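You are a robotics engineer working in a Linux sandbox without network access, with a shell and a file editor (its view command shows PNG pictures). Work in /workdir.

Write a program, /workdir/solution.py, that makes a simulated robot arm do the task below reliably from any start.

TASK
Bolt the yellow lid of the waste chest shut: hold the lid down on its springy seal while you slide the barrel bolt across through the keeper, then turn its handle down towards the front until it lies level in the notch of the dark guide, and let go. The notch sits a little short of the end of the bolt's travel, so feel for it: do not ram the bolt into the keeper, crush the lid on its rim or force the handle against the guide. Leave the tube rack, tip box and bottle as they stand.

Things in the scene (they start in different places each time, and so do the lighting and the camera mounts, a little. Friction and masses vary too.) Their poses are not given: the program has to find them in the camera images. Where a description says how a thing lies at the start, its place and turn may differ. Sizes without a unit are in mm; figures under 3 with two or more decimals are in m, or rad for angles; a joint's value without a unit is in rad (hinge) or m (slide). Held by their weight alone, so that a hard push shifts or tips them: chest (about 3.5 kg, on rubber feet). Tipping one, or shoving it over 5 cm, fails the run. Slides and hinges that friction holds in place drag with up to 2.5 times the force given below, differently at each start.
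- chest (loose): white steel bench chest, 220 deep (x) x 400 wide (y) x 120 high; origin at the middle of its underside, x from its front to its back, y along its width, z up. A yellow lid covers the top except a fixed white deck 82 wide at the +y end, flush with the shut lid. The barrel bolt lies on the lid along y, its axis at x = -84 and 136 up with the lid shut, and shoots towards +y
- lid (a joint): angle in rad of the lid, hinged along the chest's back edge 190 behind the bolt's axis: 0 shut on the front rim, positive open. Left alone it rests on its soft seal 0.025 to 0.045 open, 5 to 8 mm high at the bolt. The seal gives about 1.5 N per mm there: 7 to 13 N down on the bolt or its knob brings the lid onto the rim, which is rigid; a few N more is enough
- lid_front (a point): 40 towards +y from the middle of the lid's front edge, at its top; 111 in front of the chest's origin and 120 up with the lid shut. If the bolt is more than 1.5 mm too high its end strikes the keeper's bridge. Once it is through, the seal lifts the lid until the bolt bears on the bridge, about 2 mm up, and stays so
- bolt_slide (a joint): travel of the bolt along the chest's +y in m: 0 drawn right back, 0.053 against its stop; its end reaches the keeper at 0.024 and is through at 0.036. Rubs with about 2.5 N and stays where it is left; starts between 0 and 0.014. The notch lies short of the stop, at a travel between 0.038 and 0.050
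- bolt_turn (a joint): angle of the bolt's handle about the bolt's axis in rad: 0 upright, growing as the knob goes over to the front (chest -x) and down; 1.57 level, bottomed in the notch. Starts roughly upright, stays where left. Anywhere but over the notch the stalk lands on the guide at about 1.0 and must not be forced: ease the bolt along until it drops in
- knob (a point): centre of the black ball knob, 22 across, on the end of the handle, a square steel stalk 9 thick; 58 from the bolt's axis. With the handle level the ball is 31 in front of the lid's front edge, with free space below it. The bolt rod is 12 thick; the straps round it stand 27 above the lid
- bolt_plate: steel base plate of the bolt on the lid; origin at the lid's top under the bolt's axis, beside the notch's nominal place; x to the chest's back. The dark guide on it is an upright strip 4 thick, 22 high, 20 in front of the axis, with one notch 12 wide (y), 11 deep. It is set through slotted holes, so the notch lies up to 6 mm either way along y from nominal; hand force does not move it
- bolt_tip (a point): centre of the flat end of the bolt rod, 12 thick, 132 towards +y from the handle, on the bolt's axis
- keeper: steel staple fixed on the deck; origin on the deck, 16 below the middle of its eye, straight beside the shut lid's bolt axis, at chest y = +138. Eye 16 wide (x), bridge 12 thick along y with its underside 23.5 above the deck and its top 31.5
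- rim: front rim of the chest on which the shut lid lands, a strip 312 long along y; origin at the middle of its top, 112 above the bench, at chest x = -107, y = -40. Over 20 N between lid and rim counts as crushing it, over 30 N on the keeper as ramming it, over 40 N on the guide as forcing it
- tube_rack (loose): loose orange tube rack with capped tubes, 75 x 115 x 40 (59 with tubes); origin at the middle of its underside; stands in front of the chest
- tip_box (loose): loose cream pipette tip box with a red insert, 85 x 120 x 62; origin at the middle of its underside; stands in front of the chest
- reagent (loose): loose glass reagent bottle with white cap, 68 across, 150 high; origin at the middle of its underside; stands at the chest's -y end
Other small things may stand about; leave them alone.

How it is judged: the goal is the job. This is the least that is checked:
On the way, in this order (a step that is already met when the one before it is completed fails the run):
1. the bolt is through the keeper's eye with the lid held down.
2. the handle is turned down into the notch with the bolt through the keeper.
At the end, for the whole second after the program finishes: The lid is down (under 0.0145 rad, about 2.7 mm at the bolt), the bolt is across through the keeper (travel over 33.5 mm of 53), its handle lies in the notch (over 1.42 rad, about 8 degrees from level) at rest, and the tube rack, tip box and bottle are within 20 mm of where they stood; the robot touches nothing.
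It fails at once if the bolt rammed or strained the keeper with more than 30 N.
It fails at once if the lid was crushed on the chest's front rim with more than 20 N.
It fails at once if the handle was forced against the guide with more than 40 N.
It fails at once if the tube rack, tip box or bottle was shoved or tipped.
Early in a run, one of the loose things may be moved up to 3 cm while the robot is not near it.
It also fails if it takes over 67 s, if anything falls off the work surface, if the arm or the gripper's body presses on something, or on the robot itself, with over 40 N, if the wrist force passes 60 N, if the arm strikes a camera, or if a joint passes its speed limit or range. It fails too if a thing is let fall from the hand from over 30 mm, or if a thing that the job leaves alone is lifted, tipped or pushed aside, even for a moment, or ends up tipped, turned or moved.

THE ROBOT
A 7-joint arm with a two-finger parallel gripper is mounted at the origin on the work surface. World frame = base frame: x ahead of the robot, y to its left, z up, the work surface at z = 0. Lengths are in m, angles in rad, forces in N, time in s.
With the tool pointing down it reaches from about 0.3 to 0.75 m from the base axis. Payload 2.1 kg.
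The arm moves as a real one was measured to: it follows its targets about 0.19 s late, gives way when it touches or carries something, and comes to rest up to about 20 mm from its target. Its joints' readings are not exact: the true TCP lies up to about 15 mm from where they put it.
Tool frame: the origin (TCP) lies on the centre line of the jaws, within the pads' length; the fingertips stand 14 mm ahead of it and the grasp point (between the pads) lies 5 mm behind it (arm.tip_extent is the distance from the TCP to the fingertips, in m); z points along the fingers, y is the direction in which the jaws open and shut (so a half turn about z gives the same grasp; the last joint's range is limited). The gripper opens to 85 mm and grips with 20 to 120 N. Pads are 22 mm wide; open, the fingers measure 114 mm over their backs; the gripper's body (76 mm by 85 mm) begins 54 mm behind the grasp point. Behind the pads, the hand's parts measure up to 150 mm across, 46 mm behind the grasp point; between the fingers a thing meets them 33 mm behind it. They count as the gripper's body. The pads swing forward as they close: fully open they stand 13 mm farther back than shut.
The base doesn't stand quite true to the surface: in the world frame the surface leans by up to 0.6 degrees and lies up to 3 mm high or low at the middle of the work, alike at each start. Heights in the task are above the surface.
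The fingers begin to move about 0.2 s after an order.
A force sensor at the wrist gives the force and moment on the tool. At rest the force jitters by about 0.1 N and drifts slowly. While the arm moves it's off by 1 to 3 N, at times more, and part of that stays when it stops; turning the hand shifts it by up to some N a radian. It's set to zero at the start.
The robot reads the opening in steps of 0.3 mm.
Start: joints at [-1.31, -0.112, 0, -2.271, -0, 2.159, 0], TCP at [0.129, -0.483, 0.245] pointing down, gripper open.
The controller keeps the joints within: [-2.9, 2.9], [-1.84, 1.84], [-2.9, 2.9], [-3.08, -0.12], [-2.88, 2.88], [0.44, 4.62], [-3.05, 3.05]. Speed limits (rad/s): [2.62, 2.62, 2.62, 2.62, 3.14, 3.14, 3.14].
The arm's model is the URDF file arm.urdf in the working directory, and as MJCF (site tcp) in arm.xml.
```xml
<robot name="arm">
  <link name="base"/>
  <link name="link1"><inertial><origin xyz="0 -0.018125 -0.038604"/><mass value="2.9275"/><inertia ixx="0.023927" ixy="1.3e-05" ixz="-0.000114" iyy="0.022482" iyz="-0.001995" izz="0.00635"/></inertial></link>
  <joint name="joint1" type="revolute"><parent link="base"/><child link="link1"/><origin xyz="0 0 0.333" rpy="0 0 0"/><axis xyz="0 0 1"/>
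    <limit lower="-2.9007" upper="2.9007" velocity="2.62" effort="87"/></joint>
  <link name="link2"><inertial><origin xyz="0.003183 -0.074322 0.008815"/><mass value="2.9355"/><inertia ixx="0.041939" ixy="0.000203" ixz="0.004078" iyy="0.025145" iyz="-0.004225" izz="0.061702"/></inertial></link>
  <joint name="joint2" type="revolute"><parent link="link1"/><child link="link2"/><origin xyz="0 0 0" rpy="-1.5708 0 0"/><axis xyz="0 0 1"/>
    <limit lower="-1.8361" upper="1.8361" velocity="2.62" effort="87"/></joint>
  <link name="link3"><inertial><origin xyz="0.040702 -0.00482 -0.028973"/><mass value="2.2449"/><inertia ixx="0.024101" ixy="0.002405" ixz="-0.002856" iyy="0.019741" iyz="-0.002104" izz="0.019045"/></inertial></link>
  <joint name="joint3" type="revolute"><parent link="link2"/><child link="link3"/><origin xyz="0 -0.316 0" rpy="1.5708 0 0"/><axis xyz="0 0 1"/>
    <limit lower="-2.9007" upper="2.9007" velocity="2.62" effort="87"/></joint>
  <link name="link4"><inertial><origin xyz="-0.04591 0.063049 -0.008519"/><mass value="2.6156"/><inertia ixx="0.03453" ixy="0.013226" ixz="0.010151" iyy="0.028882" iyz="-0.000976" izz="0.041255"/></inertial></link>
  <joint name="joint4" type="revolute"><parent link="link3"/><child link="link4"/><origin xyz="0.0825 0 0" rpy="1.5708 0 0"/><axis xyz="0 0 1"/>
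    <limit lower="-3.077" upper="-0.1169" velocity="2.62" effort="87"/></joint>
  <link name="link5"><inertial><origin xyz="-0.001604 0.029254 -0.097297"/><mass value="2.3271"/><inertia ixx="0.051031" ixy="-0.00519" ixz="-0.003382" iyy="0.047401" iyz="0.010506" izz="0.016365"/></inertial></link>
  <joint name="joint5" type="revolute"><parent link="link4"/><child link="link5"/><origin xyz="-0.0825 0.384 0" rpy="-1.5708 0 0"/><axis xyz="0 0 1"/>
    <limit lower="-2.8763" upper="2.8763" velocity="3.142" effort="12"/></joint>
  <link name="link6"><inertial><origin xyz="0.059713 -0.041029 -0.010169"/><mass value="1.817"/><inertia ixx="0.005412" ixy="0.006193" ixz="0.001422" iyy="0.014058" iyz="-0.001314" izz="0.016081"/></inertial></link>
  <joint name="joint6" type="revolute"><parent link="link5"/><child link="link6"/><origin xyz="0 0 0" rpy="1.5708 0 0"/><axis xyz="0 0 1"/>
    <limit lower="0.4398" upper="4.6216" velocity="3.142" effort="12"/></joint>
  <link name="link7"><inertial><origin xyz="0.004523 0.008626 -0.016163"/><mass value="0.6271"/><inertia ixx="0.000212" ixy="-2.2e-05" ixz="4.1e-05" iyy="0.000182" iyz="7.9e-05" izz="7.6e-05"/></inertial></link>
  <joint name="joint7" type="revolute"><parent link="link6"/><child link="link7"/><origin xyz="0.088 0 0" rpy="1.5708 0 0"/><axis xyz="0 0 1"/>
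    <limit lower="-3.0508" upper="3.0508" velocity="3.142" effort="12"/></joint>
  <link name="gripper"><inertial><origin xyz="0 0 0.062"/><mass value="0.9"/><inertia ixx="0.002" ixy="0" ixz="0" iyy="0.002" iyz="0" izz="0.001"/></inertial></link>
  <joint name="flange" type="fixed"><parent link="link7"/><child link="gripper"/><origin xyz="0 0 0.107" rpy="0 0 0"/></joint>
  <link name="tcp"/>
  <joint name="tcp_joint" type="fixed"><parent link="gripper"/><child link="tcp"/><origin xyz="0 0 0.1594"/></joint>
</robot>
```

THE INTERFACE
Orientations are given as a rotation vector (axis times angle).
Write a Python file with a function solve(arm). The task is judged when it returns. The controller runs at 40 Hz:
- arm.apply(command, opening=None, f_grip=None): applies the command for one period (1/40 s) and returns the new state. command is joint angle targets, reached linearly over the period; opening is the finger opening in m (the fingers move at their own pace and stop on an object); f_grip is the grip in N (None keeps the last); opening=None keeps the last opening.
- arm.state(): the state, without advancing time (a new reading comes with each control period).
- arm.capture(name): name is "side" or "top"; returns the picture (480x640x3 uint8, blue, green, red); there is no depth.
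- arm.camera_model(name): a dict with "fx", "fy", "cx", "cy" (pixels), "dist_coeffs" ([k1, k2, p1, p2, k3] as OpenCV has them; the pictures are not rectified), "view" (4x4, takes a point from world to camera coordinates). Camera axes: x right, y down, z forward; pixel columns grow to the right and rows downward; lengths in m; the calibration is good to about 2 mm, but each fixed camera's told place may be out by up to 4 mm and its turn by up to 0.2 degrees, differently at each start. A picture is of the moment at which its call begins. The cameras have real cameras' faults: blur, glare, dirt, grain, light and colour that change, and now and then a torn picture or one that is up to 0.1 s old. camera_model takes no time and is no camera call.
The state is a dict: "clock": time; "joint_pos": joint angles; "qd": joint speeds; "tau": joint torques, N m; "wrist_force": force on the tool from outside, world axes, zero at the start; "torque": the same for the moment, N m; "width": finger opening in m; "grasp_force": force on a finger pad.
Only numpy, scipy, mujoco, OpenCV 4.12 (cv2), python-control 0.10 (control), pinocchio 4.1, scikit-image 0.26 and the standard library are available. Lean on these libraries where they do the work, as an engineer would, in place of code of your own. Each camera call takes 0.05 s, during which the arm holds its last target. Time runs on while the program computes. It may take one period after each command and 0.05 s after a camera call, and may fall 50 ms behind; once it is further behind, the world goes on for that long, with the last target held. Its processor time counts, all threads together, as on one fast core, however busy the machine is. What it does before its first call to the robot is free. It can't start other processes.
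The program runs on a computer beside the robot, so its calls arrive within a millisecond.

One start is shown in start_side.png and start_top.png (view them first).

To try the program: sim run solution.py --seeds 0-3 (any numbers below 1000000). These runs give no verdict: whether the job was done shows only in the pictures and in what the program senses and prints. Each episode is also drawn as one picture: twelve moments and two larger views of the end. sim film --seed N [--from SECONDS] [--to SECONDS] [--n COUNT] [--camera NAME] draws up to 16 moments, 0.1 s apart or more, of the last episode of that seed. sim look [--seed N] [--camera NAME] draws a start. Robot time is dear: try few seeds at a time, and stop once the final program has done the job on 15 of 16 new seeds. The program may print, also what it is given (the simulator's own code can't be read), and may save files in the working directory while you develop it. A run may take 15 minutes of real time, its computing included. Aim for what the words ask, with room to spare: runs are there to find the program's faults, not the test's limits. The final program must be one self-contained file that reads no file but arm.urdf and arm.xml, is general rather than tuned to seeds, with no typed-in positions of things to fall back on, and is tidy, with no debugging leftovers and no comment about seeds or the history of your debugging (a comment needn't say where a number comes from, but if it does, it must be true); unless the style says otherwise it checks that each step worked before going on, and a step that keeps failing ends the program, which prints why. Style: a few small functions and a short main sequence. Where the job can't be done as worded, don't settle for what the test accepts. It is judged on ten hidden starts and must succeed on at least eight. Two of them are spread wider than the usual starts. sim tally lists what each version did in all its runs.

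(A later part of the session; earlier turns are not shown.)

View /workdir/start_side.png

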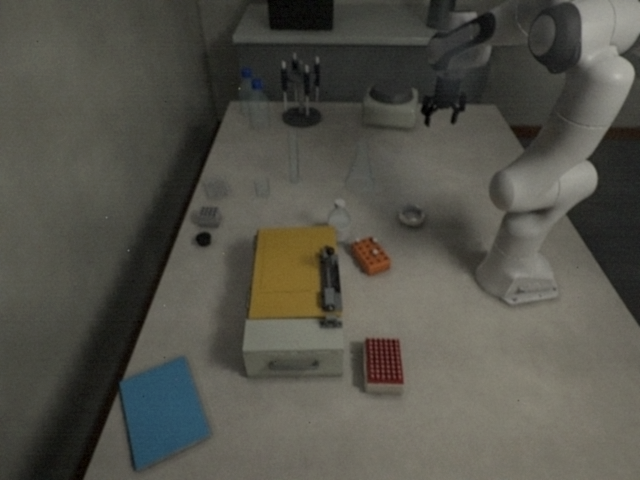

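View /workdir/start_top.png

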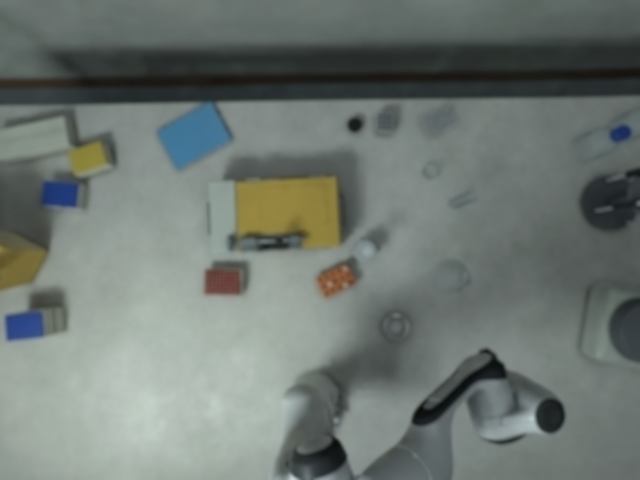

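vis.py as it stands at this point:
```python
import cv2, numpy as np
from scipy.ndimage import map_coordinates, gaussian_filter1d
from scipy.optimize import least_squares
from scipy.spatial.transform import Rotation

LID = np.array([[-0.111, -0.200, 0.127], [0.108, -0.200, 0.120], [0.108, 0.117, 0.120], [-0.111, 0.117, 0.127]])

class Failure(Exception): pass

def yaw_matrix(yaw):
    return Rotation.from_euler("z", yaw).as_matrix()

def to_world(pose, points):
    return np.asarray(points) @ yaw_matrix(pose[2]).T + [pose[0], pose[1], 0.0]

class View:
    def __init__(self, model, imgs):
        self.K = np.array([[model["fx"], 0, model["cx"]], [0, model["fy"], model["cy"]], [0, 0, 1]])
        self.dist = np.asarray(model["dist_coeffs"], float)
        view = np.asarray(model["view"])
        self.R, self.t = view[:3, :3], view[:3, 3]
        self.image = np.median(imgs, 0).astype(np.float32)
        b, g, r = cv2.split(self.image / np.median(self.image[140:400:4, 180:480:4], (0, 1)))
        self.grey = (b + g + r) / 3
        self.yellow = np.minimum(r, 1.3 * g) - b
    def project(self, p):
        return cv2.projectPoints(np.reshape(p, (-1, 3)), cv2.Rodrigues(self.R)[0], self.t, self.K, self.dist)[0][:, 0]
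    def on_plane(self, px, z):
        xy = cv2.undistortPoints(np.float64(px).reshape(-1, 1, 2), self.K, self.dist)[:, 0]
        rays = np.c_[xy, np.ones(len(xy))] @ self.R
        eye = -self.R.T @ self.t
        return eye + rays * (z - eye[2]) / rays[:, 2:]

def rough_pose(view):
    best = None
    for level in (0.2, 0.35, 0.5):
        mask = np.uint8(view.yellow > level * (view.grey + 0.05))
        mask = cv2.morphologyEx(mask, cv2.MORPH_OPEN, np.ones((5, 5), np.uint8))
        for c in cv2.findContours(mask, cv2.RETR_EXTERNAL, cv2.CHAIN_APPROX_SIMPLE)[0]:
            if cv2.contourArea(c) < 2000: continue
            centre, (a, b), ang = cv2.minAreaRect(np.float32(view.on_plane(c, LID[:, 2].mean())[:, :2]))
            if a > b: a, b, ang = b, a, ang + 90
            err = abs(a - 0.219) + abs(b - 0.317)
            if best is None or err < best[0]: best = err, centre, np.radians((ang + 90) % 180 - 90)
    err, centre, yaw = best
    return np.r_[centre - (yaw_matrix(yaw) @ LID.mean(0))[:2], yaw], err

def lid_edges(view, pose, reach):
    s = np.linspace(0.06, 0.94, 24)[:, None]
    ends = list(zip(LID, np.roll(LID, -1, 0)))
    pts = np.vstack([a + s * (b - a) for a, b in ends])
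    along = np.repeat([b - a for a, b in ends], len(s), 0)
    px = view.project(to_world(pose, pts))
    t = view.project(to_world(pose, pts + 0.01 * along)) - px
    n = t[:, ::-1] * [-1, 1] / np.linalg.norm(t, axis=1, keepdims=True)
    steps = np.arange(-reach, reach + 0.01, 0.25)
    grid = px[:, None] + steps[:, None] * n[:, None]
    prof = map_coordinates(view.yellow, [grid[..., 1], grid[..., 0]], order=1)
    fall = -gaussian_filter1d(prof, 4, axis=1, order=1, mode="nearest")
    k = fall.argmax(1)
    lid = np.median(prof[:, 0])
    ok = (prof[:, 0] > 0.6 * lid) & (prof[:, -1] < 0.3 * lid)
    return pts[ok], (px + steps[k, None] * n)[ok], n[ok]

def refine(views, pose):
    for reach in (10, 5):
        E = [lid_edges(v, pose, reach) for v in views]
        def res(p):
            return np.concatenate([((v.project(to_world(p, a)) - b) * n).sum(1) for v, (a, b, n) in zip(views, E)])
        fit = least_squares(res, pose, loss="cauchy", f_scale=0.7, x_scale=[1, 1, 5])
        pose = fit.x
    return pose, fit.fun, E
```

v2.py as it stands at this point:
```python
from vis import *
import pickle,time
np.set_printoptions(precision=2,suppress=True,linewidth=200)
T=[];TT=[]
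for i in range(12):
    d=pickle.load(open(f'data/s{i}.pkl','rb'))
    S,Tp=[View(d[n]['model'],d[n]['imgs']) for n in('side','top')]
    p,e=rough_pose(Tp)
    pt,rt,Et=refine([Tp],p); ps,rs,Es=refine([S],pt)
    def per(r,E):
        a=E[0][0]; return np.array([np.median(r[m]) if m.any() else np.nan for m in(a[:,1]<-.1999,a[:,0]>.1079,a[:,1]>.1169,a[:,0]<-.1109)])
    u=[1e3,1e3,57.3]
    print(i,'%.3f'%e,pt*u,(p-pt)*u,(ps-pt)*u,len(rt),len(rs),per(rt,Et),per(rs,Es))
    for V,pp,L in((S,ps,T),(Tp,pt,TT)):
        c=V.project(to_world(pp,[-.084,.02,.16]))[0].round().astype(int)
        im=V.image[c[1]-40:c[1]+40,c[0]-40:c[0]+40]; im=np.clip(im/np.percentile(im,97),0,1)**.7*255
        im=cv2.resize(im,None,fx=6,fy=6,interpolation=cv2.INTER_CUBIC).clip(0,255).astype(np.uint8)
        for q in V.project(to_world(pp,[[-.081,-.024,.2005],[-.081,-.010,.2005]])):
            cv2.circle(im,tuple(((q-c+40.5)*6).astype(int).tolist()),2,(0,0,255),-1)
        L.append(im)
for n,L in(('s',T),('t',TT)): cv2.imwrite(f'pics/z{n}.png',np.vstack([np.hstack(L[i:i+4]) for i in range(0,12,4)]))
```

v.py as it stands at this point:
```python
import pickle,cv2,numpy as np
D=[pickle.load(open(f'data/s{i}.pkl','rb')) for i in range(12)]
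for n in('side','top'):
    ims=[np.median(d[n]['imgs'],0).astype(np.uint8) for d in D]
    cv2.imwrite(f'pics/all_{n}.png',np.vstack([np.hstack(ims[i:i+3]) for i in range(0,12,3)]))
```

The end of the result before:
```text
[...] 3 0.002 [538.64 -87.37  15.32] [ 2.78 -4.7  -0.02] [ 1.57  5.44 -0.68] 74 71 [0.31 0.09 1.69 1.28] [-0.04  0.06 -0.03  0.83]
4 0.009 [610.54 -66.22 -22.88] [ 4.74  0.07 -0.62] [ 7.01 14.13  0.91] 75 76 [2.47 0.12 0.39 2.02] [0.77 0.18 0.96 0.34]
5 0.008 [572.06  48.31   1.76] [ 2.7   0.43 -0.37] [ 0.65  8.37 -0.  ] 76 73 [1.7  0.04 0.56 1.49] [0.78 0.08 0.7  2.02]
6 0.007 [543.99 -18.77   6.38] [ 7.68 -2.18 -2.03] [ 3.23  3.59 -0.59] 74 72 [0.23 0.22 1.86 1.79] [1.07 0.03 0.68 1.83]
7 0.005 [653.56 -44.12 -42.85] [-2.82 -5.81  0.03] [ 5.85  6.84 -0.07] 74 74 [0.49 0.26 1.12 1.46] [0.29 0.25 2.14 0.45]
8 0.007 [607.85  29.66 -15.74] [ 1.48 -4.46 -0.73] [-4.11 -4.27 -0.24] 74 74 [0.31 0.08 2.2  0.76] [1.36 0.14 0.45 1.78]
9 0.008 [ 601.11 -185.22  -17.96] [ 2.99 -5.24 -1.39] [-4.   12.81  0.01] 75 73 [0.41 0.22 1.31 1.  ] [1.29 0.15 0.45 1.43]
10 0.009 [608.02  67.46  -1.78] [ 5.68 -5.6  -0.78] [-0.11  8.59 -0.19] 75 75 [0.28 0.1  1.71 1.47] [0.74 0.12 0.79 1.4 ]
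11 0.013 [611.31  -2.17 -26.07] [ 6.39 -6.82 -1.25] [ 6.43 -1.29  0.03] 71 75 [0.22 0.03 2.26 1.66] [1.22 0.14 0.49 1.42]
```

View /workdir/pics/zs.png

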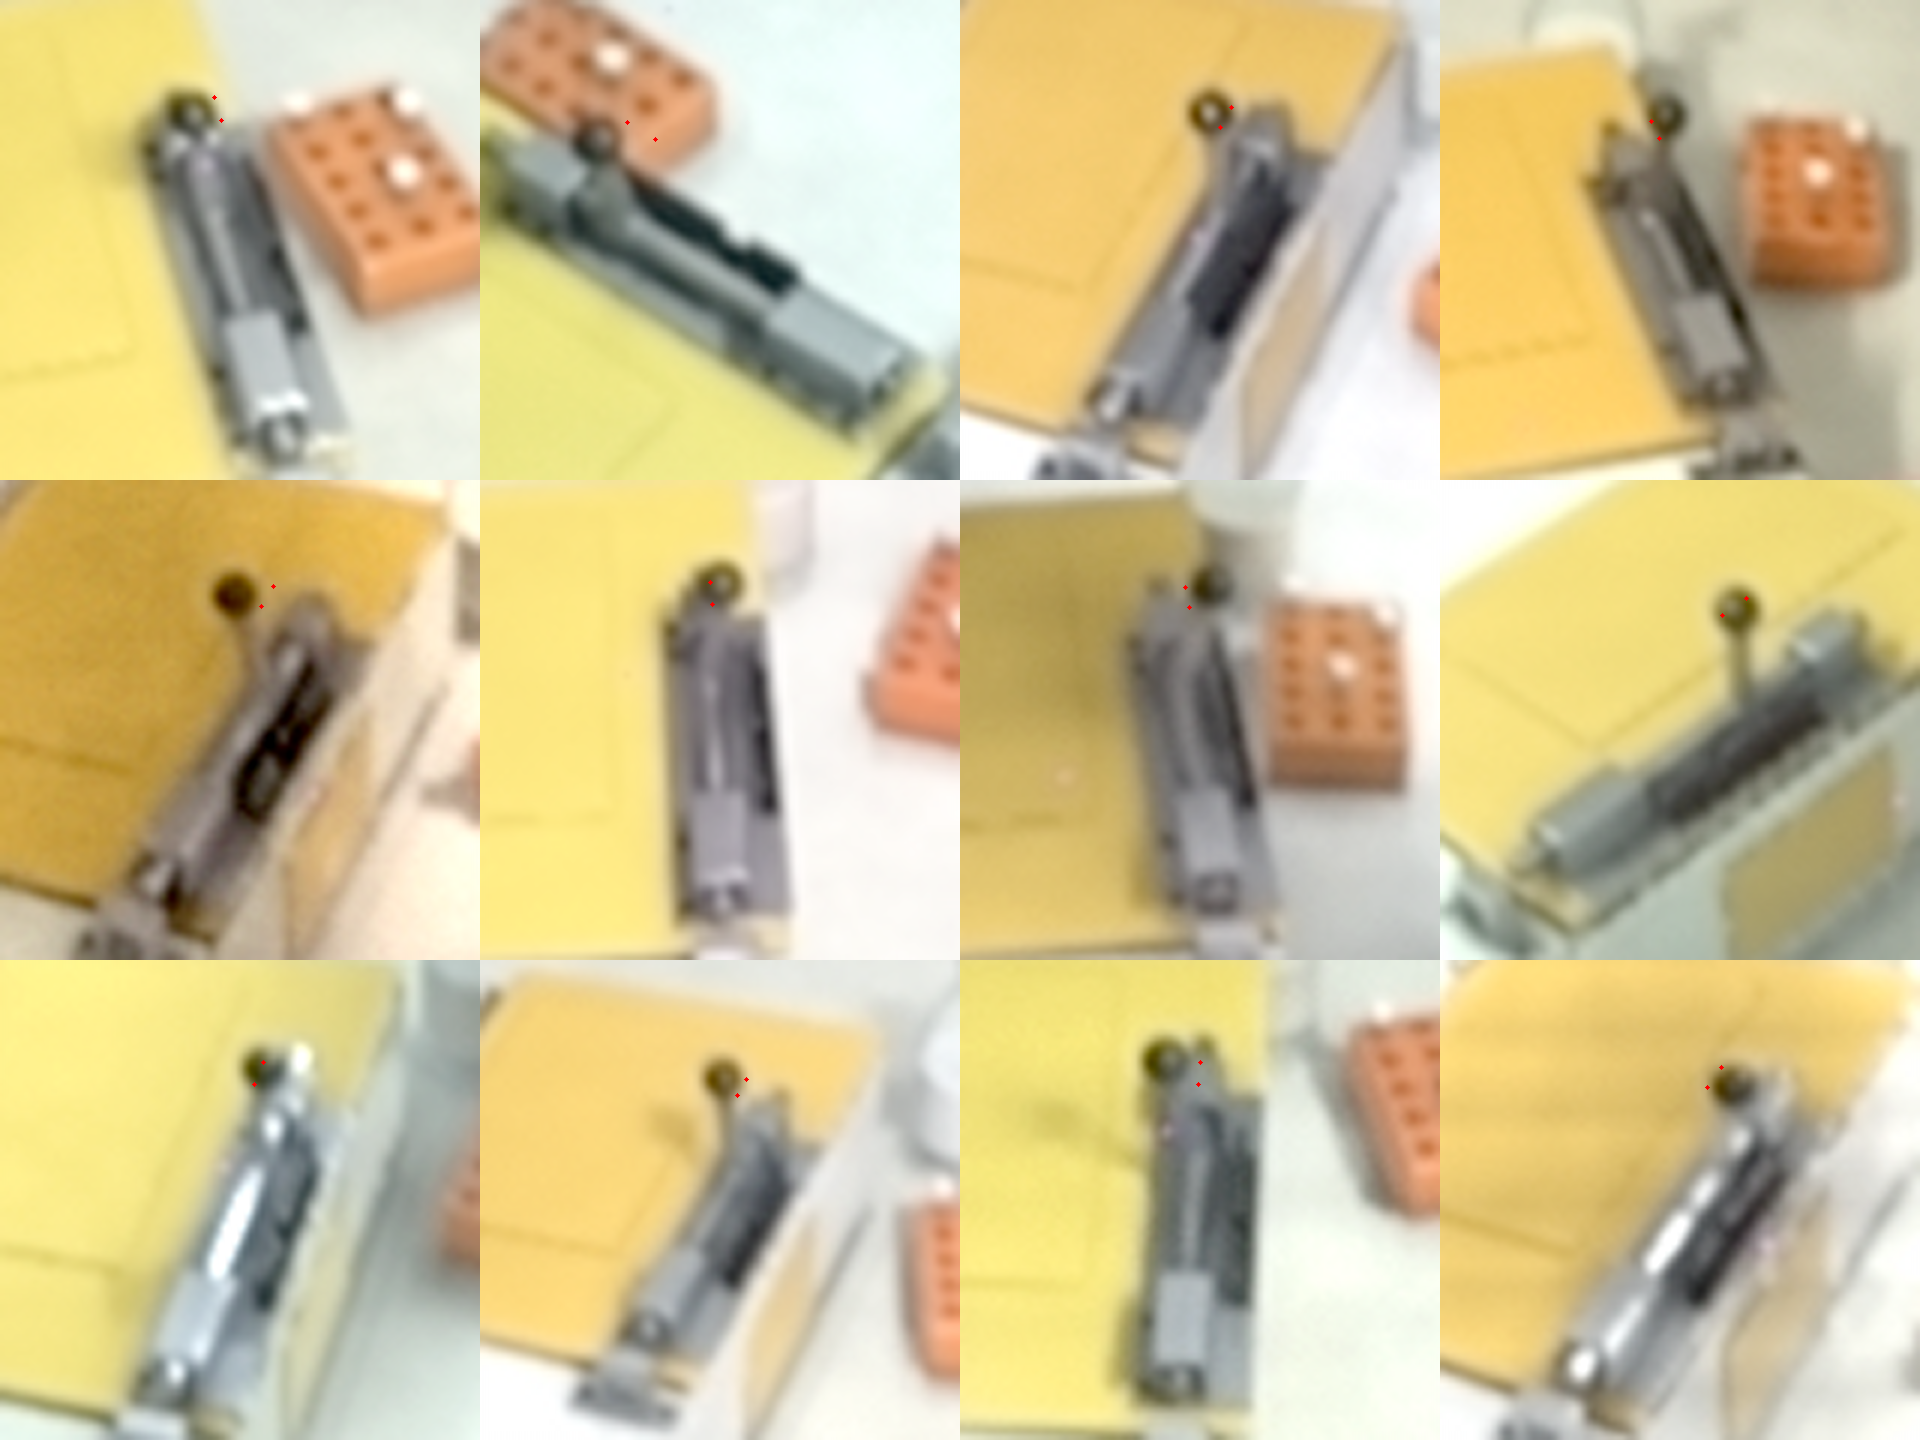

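```bash
cd /workdir; sed -i 's/^LID = .*/LID = np.array([[-0.111, -0.196, 0.127], [0.103, -0.196, 0.120], [0.103, 0.116, 0.120], [-0.111, 0.116, 0.127]])/; s/0.219) + abs(b - 0.317/0.214) + abs(b - 0.312/' vis.py
cat >> vis.py <<'E'

def knob_at(travel, turn):
    return np.stack([-0.0835 - 0.058 * np.sin(turn), travel - 0.024, 0.1425 + 0.058 * np.cos(turn)], -1)

def find_knob(view, pose):
    travel, turn = [g.ravel() for g in np.meshgrid(np.arange(-0.008, 0.0225, 0.001), np.arange(-0.5, 0.5, 0.015))]
    pts = to_world(pose, knob_at(travel, turn))
    px = view.project(pts)
    rad = 0.011 * view.K[0, 0] / (view.R @ pts.mean(0) + view.t)[2]
    a = np.linspace(0, 2 * np.pi, 20, endpoint=False)
    def ring(k):
        return map_coordinates(view.grey, [px[:, 1:] + k * rad * np.sin(a), px[:, :1] + k * rad * np.cos(a)], order=1)
    inner, outer = ring(0.7), ring(1.3)
    c = (outer - inner) / (outer + inner)
    score = np.tanh(c / 0.4).mean(1)
    k = score.argmax()
    return travel[k], turn[k], score[k]
E
sed -i 's/-.1999/-.1959/; s/.1079/.1029/; s/.1169/.1159/' v2.py
sed -i 's/    for V,pp,L in/    kn=find_knob(S,ps); print("     knob %.3f %.2f %.2f"%kn)\n&/; s/\[\[-.081,-.024,.2005\],\[-.081,-.010,.2005\]\]/knob_at(*kn[:2])/' v2.py; python3 v2.py
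```

View /workdir/pics/zt.png

```text
0 0.002 [615.93 103.79  14.48] [ 1.7  -2.32 -0.07] [-6.33  6.77  0.05] 74 73 [ 0.04 -0.04  0.23  0.02] [0.25 0.12 0.24 0.37]
     knob 0.007 -0.14 0.72
1 0.002 [585.08 257.15  50.45] [ 2.31 -0.79 -0.03] [ 2.82 -1.99 -0.23] 75 70 [0.25 0.02 0.5  0.23] [ 0.36 -0.01  0.26  0.79]
     knob 0.001 -0.18 0.69
2 0.002 [620.     2.43 -19.25] [-0.69 -2.7   0.29] [0.98 9.97 0.26] 75 76 [0.48 0.03 0.47 0.19] [0.77 0.   0.46 0.22]
     knob 0.012 -0.09 0.73
3 0.008 [543.95 -89.68  15.12] [ 1.41 -2.85 -0.28] [ 0.89  7.71 -0.16] 74 71 [ 0.14 -0.    0.24 -0.09] [-0.5  -0.12 -0.76 -0.78]
     knob -0.002 0.18 0.72
4 0.002 [615.92 -65.42 -22.78] [ 1.49 -1.88 -0.38] [ 5.29 10.5  -0.18] 75 75 [0.56 0.05 0.94 0.17] [ 0.23 -0.02  0.2  -0.31]
     knob 0.010 -0.21 0.83
5 0.001 [576.64  49.18   1.57] [ 0.16 -2.23  0.12] [1.18 6.8  0.12] 75 73 [ 0.25  0.01  0.51 -0.01] [0.19 0.24 0.18 0.27]
     knob 0.002 0.10 0.69
6 0.003 [549.62 -21.96   6.05] [ 4.66 -0.3  -1.69] [ 2.55  7.58 -0.32] 76 72 [0.27 0.14 0.46 0.16] [0.46 0.04 0.32 0.43]
     knob -0.002 0.25 0.65
7 0.005 [655.06 -49.22 -42.97] [-3.5  -3.5   0.14] [ 4.35  6.47 -0.49] 75 75 [ 0.    0.02 -0.01 -0.03] [ 0.34 -0.01  0.29 -0.07]
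     knob 0.011 0.06 0.71
8 0.008 [611.12  24.46 -16.28] [ 0.19 -1.41 -0.2 ] [-2.54  0.41  0.2 ] 75 74 [ 0.28 -0.06  0.5  -0.36] [ 0.37 -0.01  0.29  0.24]
     knob 0.003 0.07 0.71
9 0.003 [ 604.02 -189.41  -18.37] [ 1.94 -3.29 -0.97] [-2.02 16.05  0.27] 75 75 [-0.02  0.01  0.03 -0.11] [ 0.44 -0.01  0.42  0.25]
     knob 0.002 -0.15 0.68
10 0.001 [612.64  63.64  -1.96] [ 3.48 -3.39 -0.59] [-0.08 11.63 -0.28] 75 75 [ 0.19  0.06  0.28 -0.04] [ 0.11 -0.01  0.02  0.03]
     knob -0.001 -0.23 0.67
11 0.005 [613.81  -8.6  -26.21] [ 5.42 -2.86 -1.11] [ 8.32  3.39 -0.  ] 73 75 [0.48 0.05 0.49 0.09] [ 0.24 -0.02  0.25  0.05]
     knob 0.008 0.21 0.69
```

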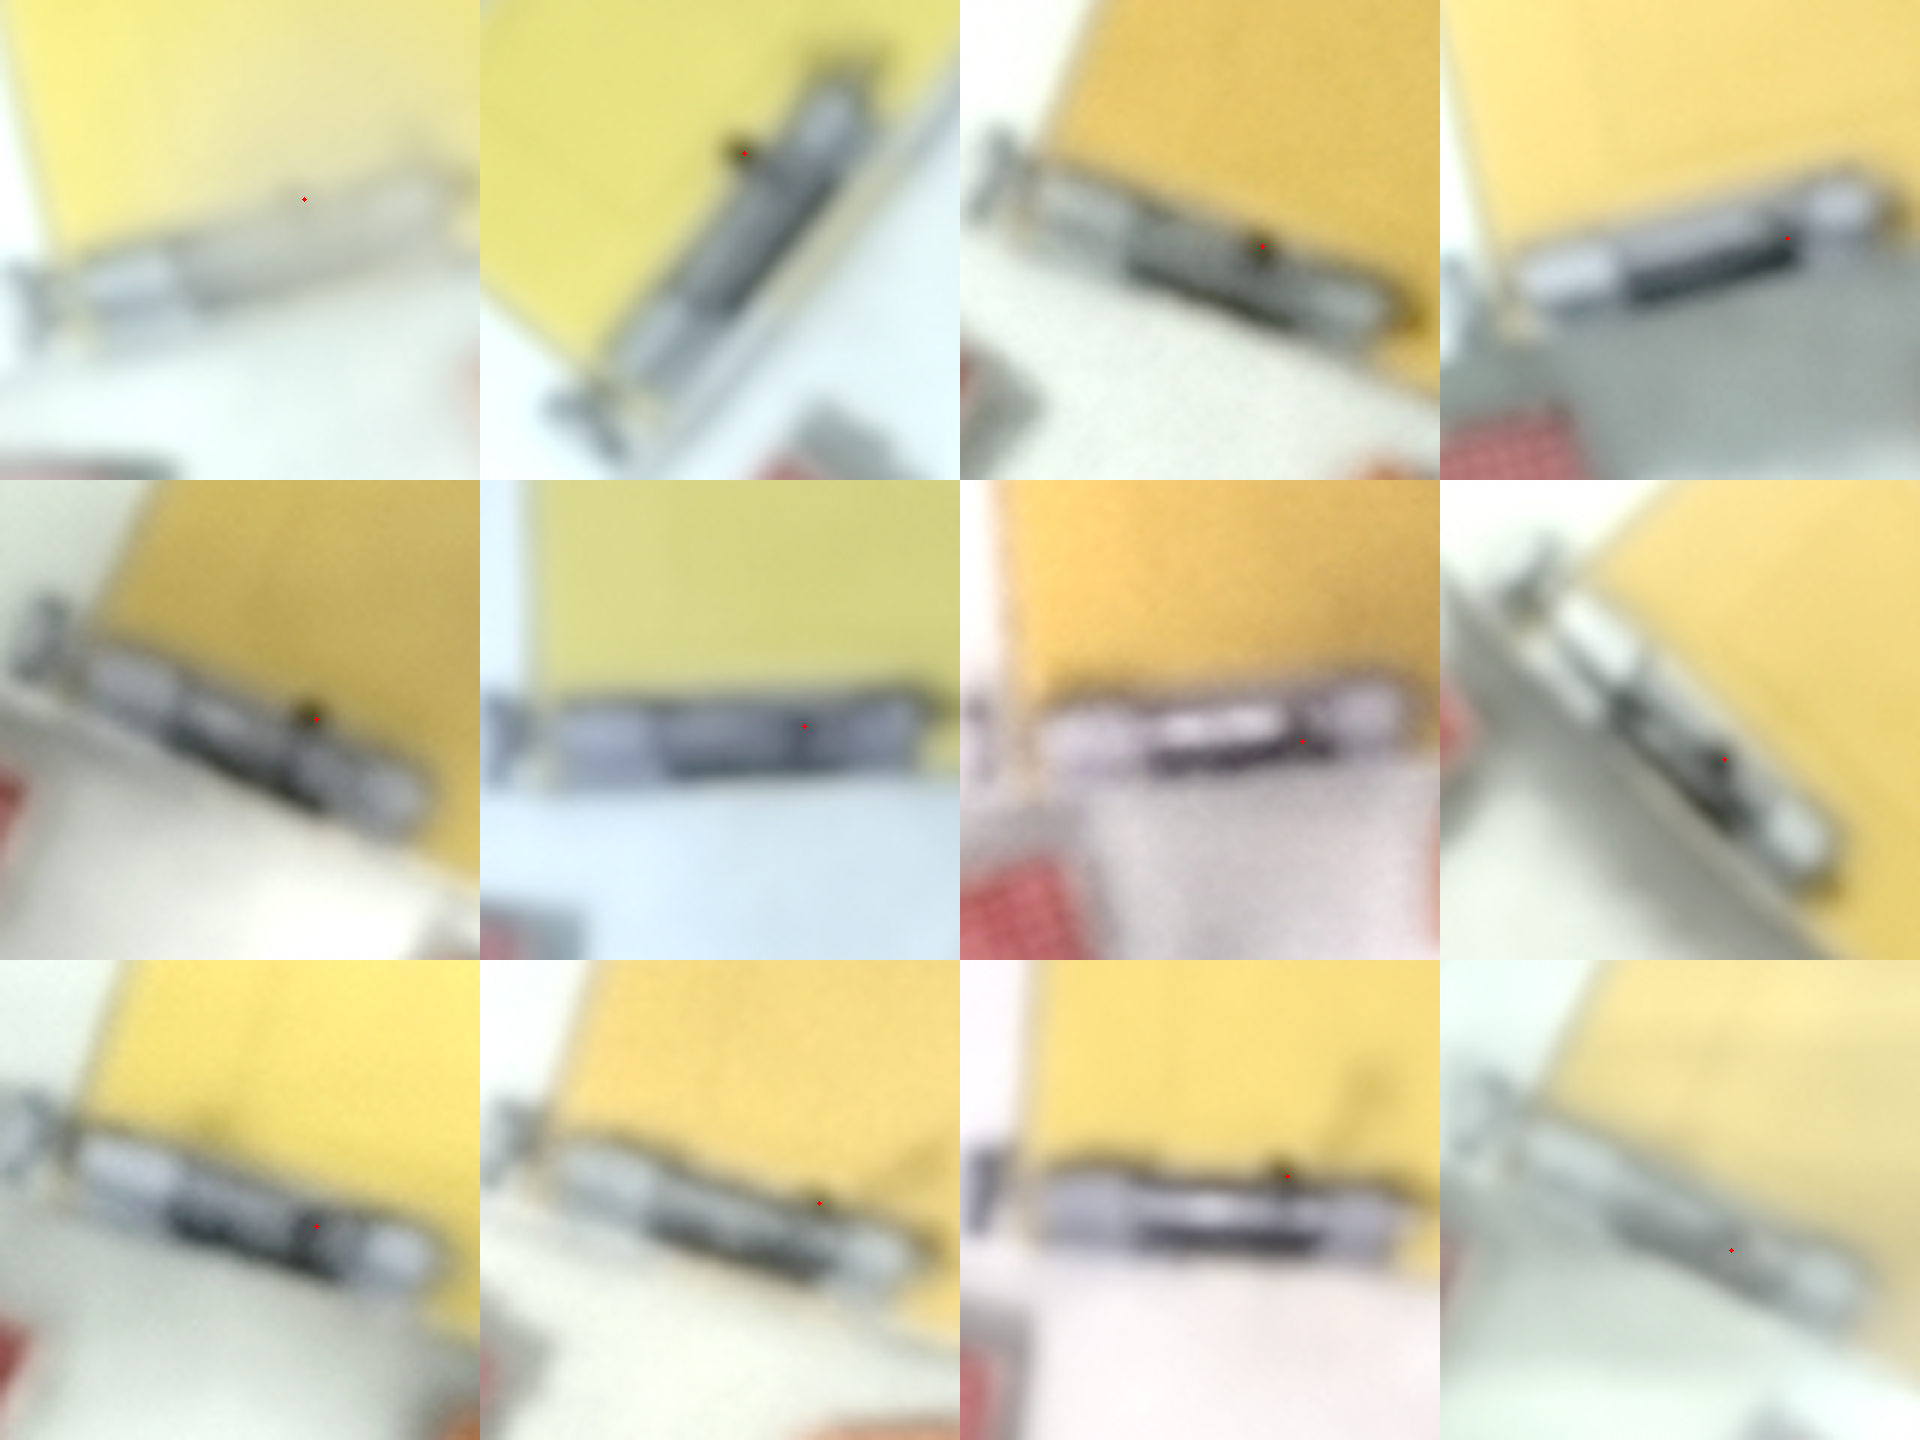

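```bash
cd /workdir; (cat vis.py; cat <<'E'
import mujoco, pickle
M=mujoco.MjModel.from_xml_path("arm.xml"); D=mujoco.MjData(M)
def fk(q):
    D.qpos[:]=q; mujoco.mj_kinematics(M,D); mujoco.mj_comPos(M,D)
    J=np.zeros((6,7)); mujoco.mj_jacSite(M,D,J[:3],J[3:],0)
    return D.site_xpos[0].copy(),D.site_xmat[0].reshape(3,3).copy(),J
def ik(q,p,R):
    for _ in range(3):
        a,b,J=fk(q); q=q+np.linalg.pinv(J)@np.r_[p-a,Rotation.from_matrix(R@b.T).as_rotvec()]
    return q
def solve(arm):
    V=[View(arm.camera_model(n),[arm.capture(n) for _ in range(3)]) for n in("side","top")]
    pose=refine([V[1]],rough_pose(V[1])[0])[0]
    q=arm.state()['joint_pos'].copy(); p,R0,_=fk(q)
    R=yaw_matrix(pose[2])@np.diag([1,-1,-1.]); L=[]; I=[]
    def step(qq):
        s=arm.apply(qq,0.0,20); L.append(dict(s,cmd=qq.copy())); return s
    g=to_world(pose,[-.03,.16,.30]); q1=np.array([0,.2,0,-2,0,2.2,0])
    for _ in range(5): q1=ik(q1,g,R)
    for s in np.linspace(0,1,100): step(q+(q1-q)*(3*s*s-2*s**3))
    q=q1;p=g
    def line(d,T,hold=.6,fmax=None):
        nonlocal q,p
        n=int(T*40); d=yaw_matrix(pose[2])@d; f0=arm.state()['wrist_force']
        for _ in range(n):
            p=p+d/n; q=ik(q,p,R); s=step(q)
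            if fmax and np.linalg.norm(s['wrist_force']-f0)>fmax: break
        for _ in range(int(hold*40)): step(q)
    line([0,0,0],.5); line([0,0,-.12],1.5)
    I.append(arm.capture('side'));I.append(arm.capture('top'))
    for d in([.025,0,0],[-.025,0,0],[0,.025,0],[0,-.025,0]): line(d,1.6)
    line([0,0,-.1],6,1,18); line([0,0,.05],3)
    pickle.dump((L,pose,I),open('data/id.pkl','wb'))
E
) > ident.py; sim run ident.py --seeds 0
cat > p.py <<'E'
from ident import *
import matplotlib; matplotlib.use('Agg'); import matplotlib.pyplot as plt
L,pose,I=pickle.load(open('data/id.pkl','rb')); g=lambda k:np.array([l[k] for l in L]); t=g('clock'); C=yaw_matrix(pose[2])
P=np.array([fk(q)[0] for q in g('joint_pos')]); Pc=np.array([fk(q)[0] for q in g('cmd')])
o=[*pose[:2],0];P=(P-o)@C*1e3;Pc=(Pc-o)@C*1e3
f,a=plt.subplots(6,1,figsize=(16,18)); m=t>5
for i in range(3): a[i].plot(t[m],P[m,i],t[m],Pc[m,i])
a[3].plot(t[m],(g('wrist_force')@C)[m]); a[4].plot(t[m],(g('cmd')-g('joint_pos'))[m]);a[4].legend('1234567');a[5].plot(t[m],(g('torque')@C)[m])
for x in a:x.grid()
plt.tight_layout();plt.savefig('pics/p.png',dpi=80)
E
python3 p.py
```

```text
seed 0: ran (24.82 s)
  peaks (forces smoothed over 0.04 s; joint_speed as a share of its limit): {'wrist_N': 19.4, 'joint_speed': 0.36}
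seed 0 drawn, picture: /workdir/pics/film_13_0.png
1 run
```

View /workdir/pics/p.png

View /workdir/pics/film_13_0.png

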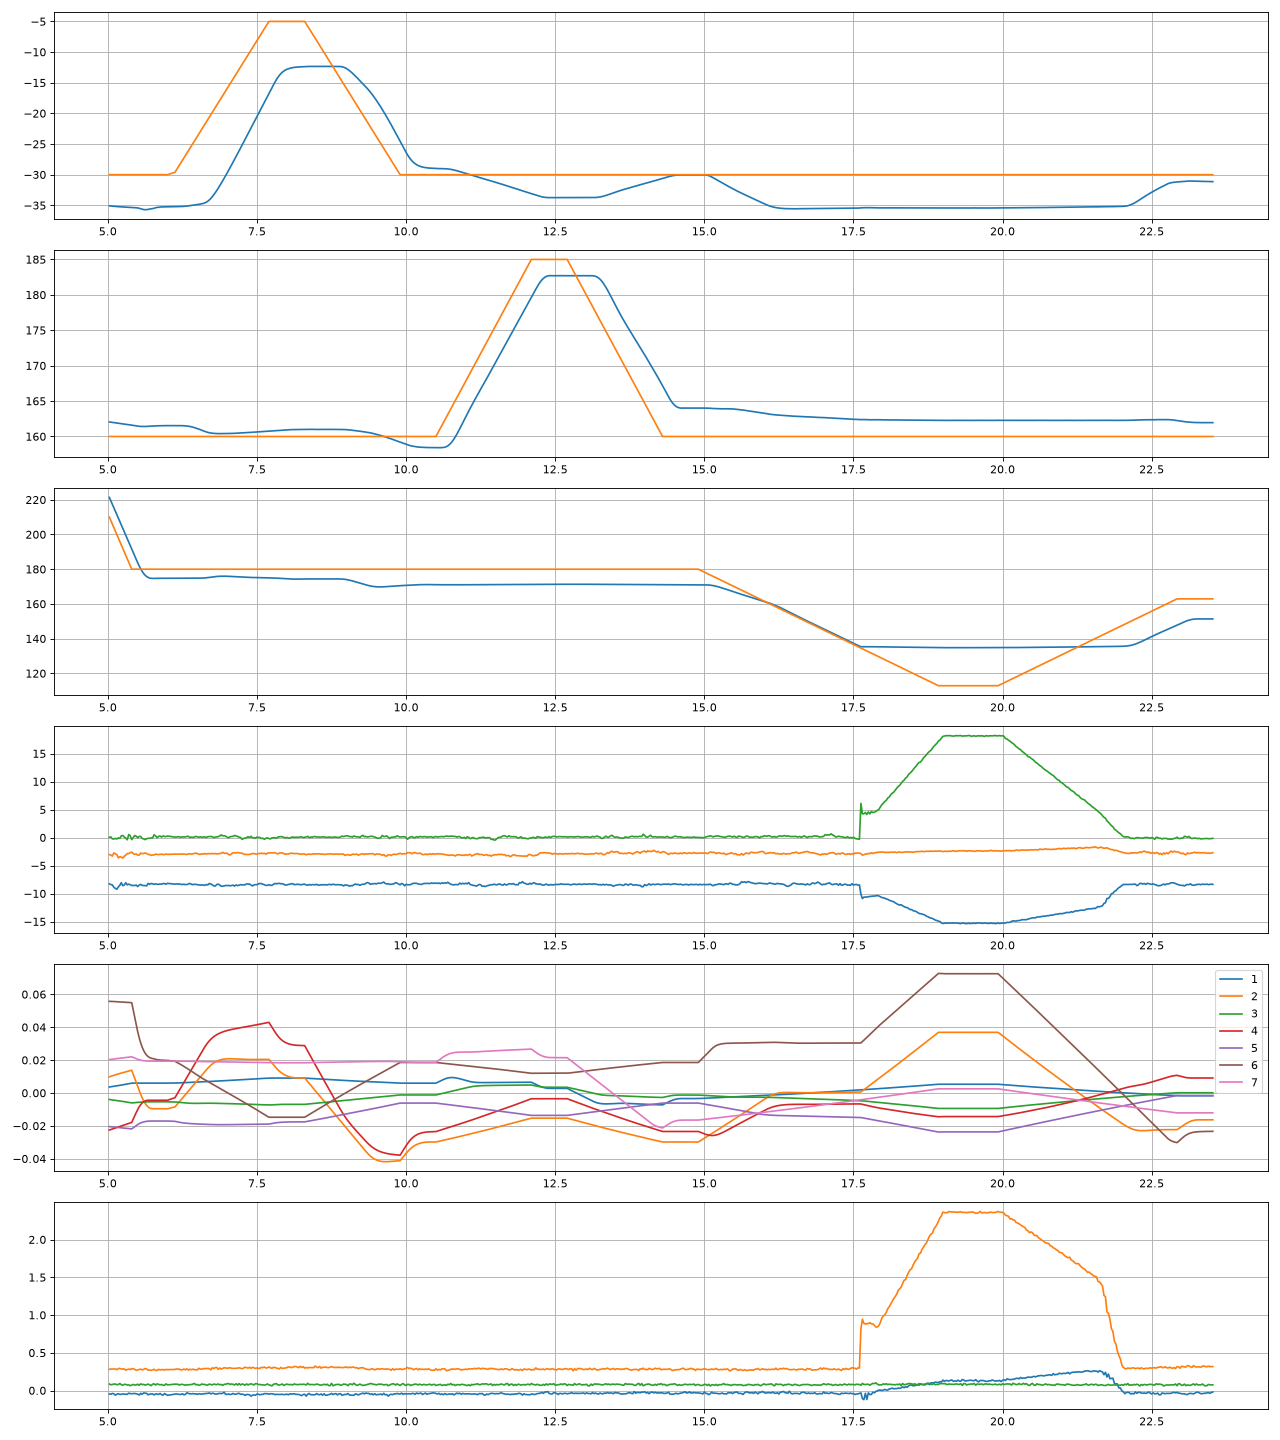

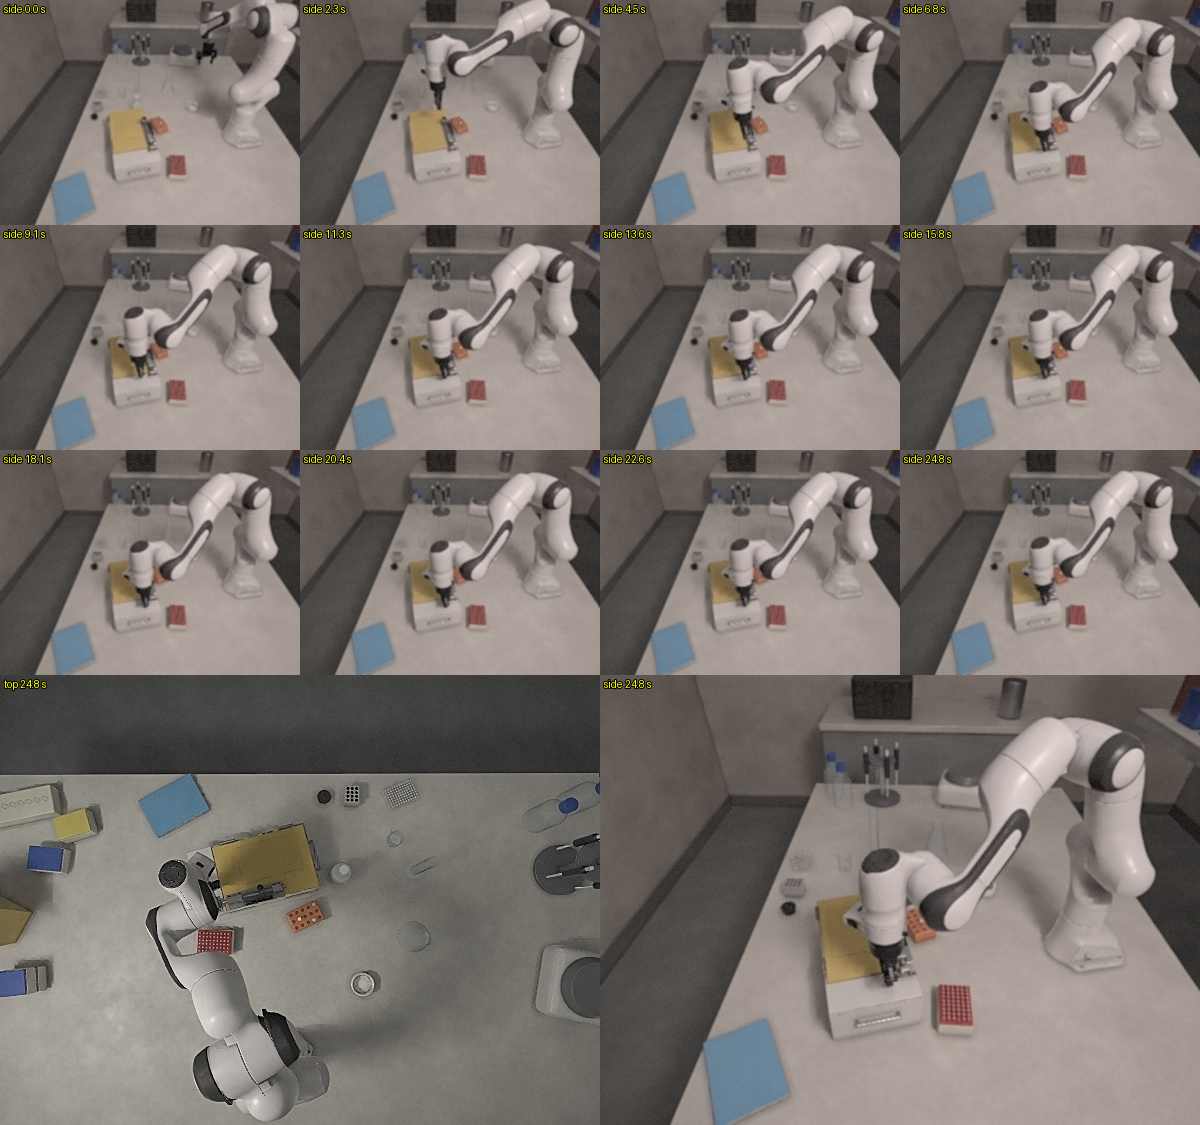

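```bash
cd /workdir; cat > v3.py <<'E'
from vis import *
import pickle
import matplotlib; matplotlib.use('Agg'); import matplotlib.pyplot as plt
f,a=plt.subplots(3,2,figsize=(18,11))
for ax,i in zip(a.flat,(1,7,0,5,10,2)):
    d=pickle.load(open(f'data/s{i}.pkl','rb'))
    S,Tp=[View(d[n]['model'],d[n]['imgs']) for n in('side','top')]
    ps=refine([S],rough_pose(Tp)[0])[0]
    Y,X=np.meshgrid(np.arange(-100,180,.5),np.arange(-140,-30,.5))
    px=S.project(to_world(ps,np.c_[X.ravel(),Y.ravel(),0*X.ravel()+153.5]/1e3)).reshape(*X.shape,2).astype(np.float32)
    im=cv2.remap(S.image,px,None,cv2.INTER_CUBIC); ax.imshow((im/im.max()).clip(0,1)[...,::-1],extent=(-100,180,-30,-140)); ax.set_xticks(range(-100,180,20))
plt.tight_layout();plt.savefig('pics/p.png',dpi=80)
E
python3 v3.py
```

View /workdir/pics/p.png

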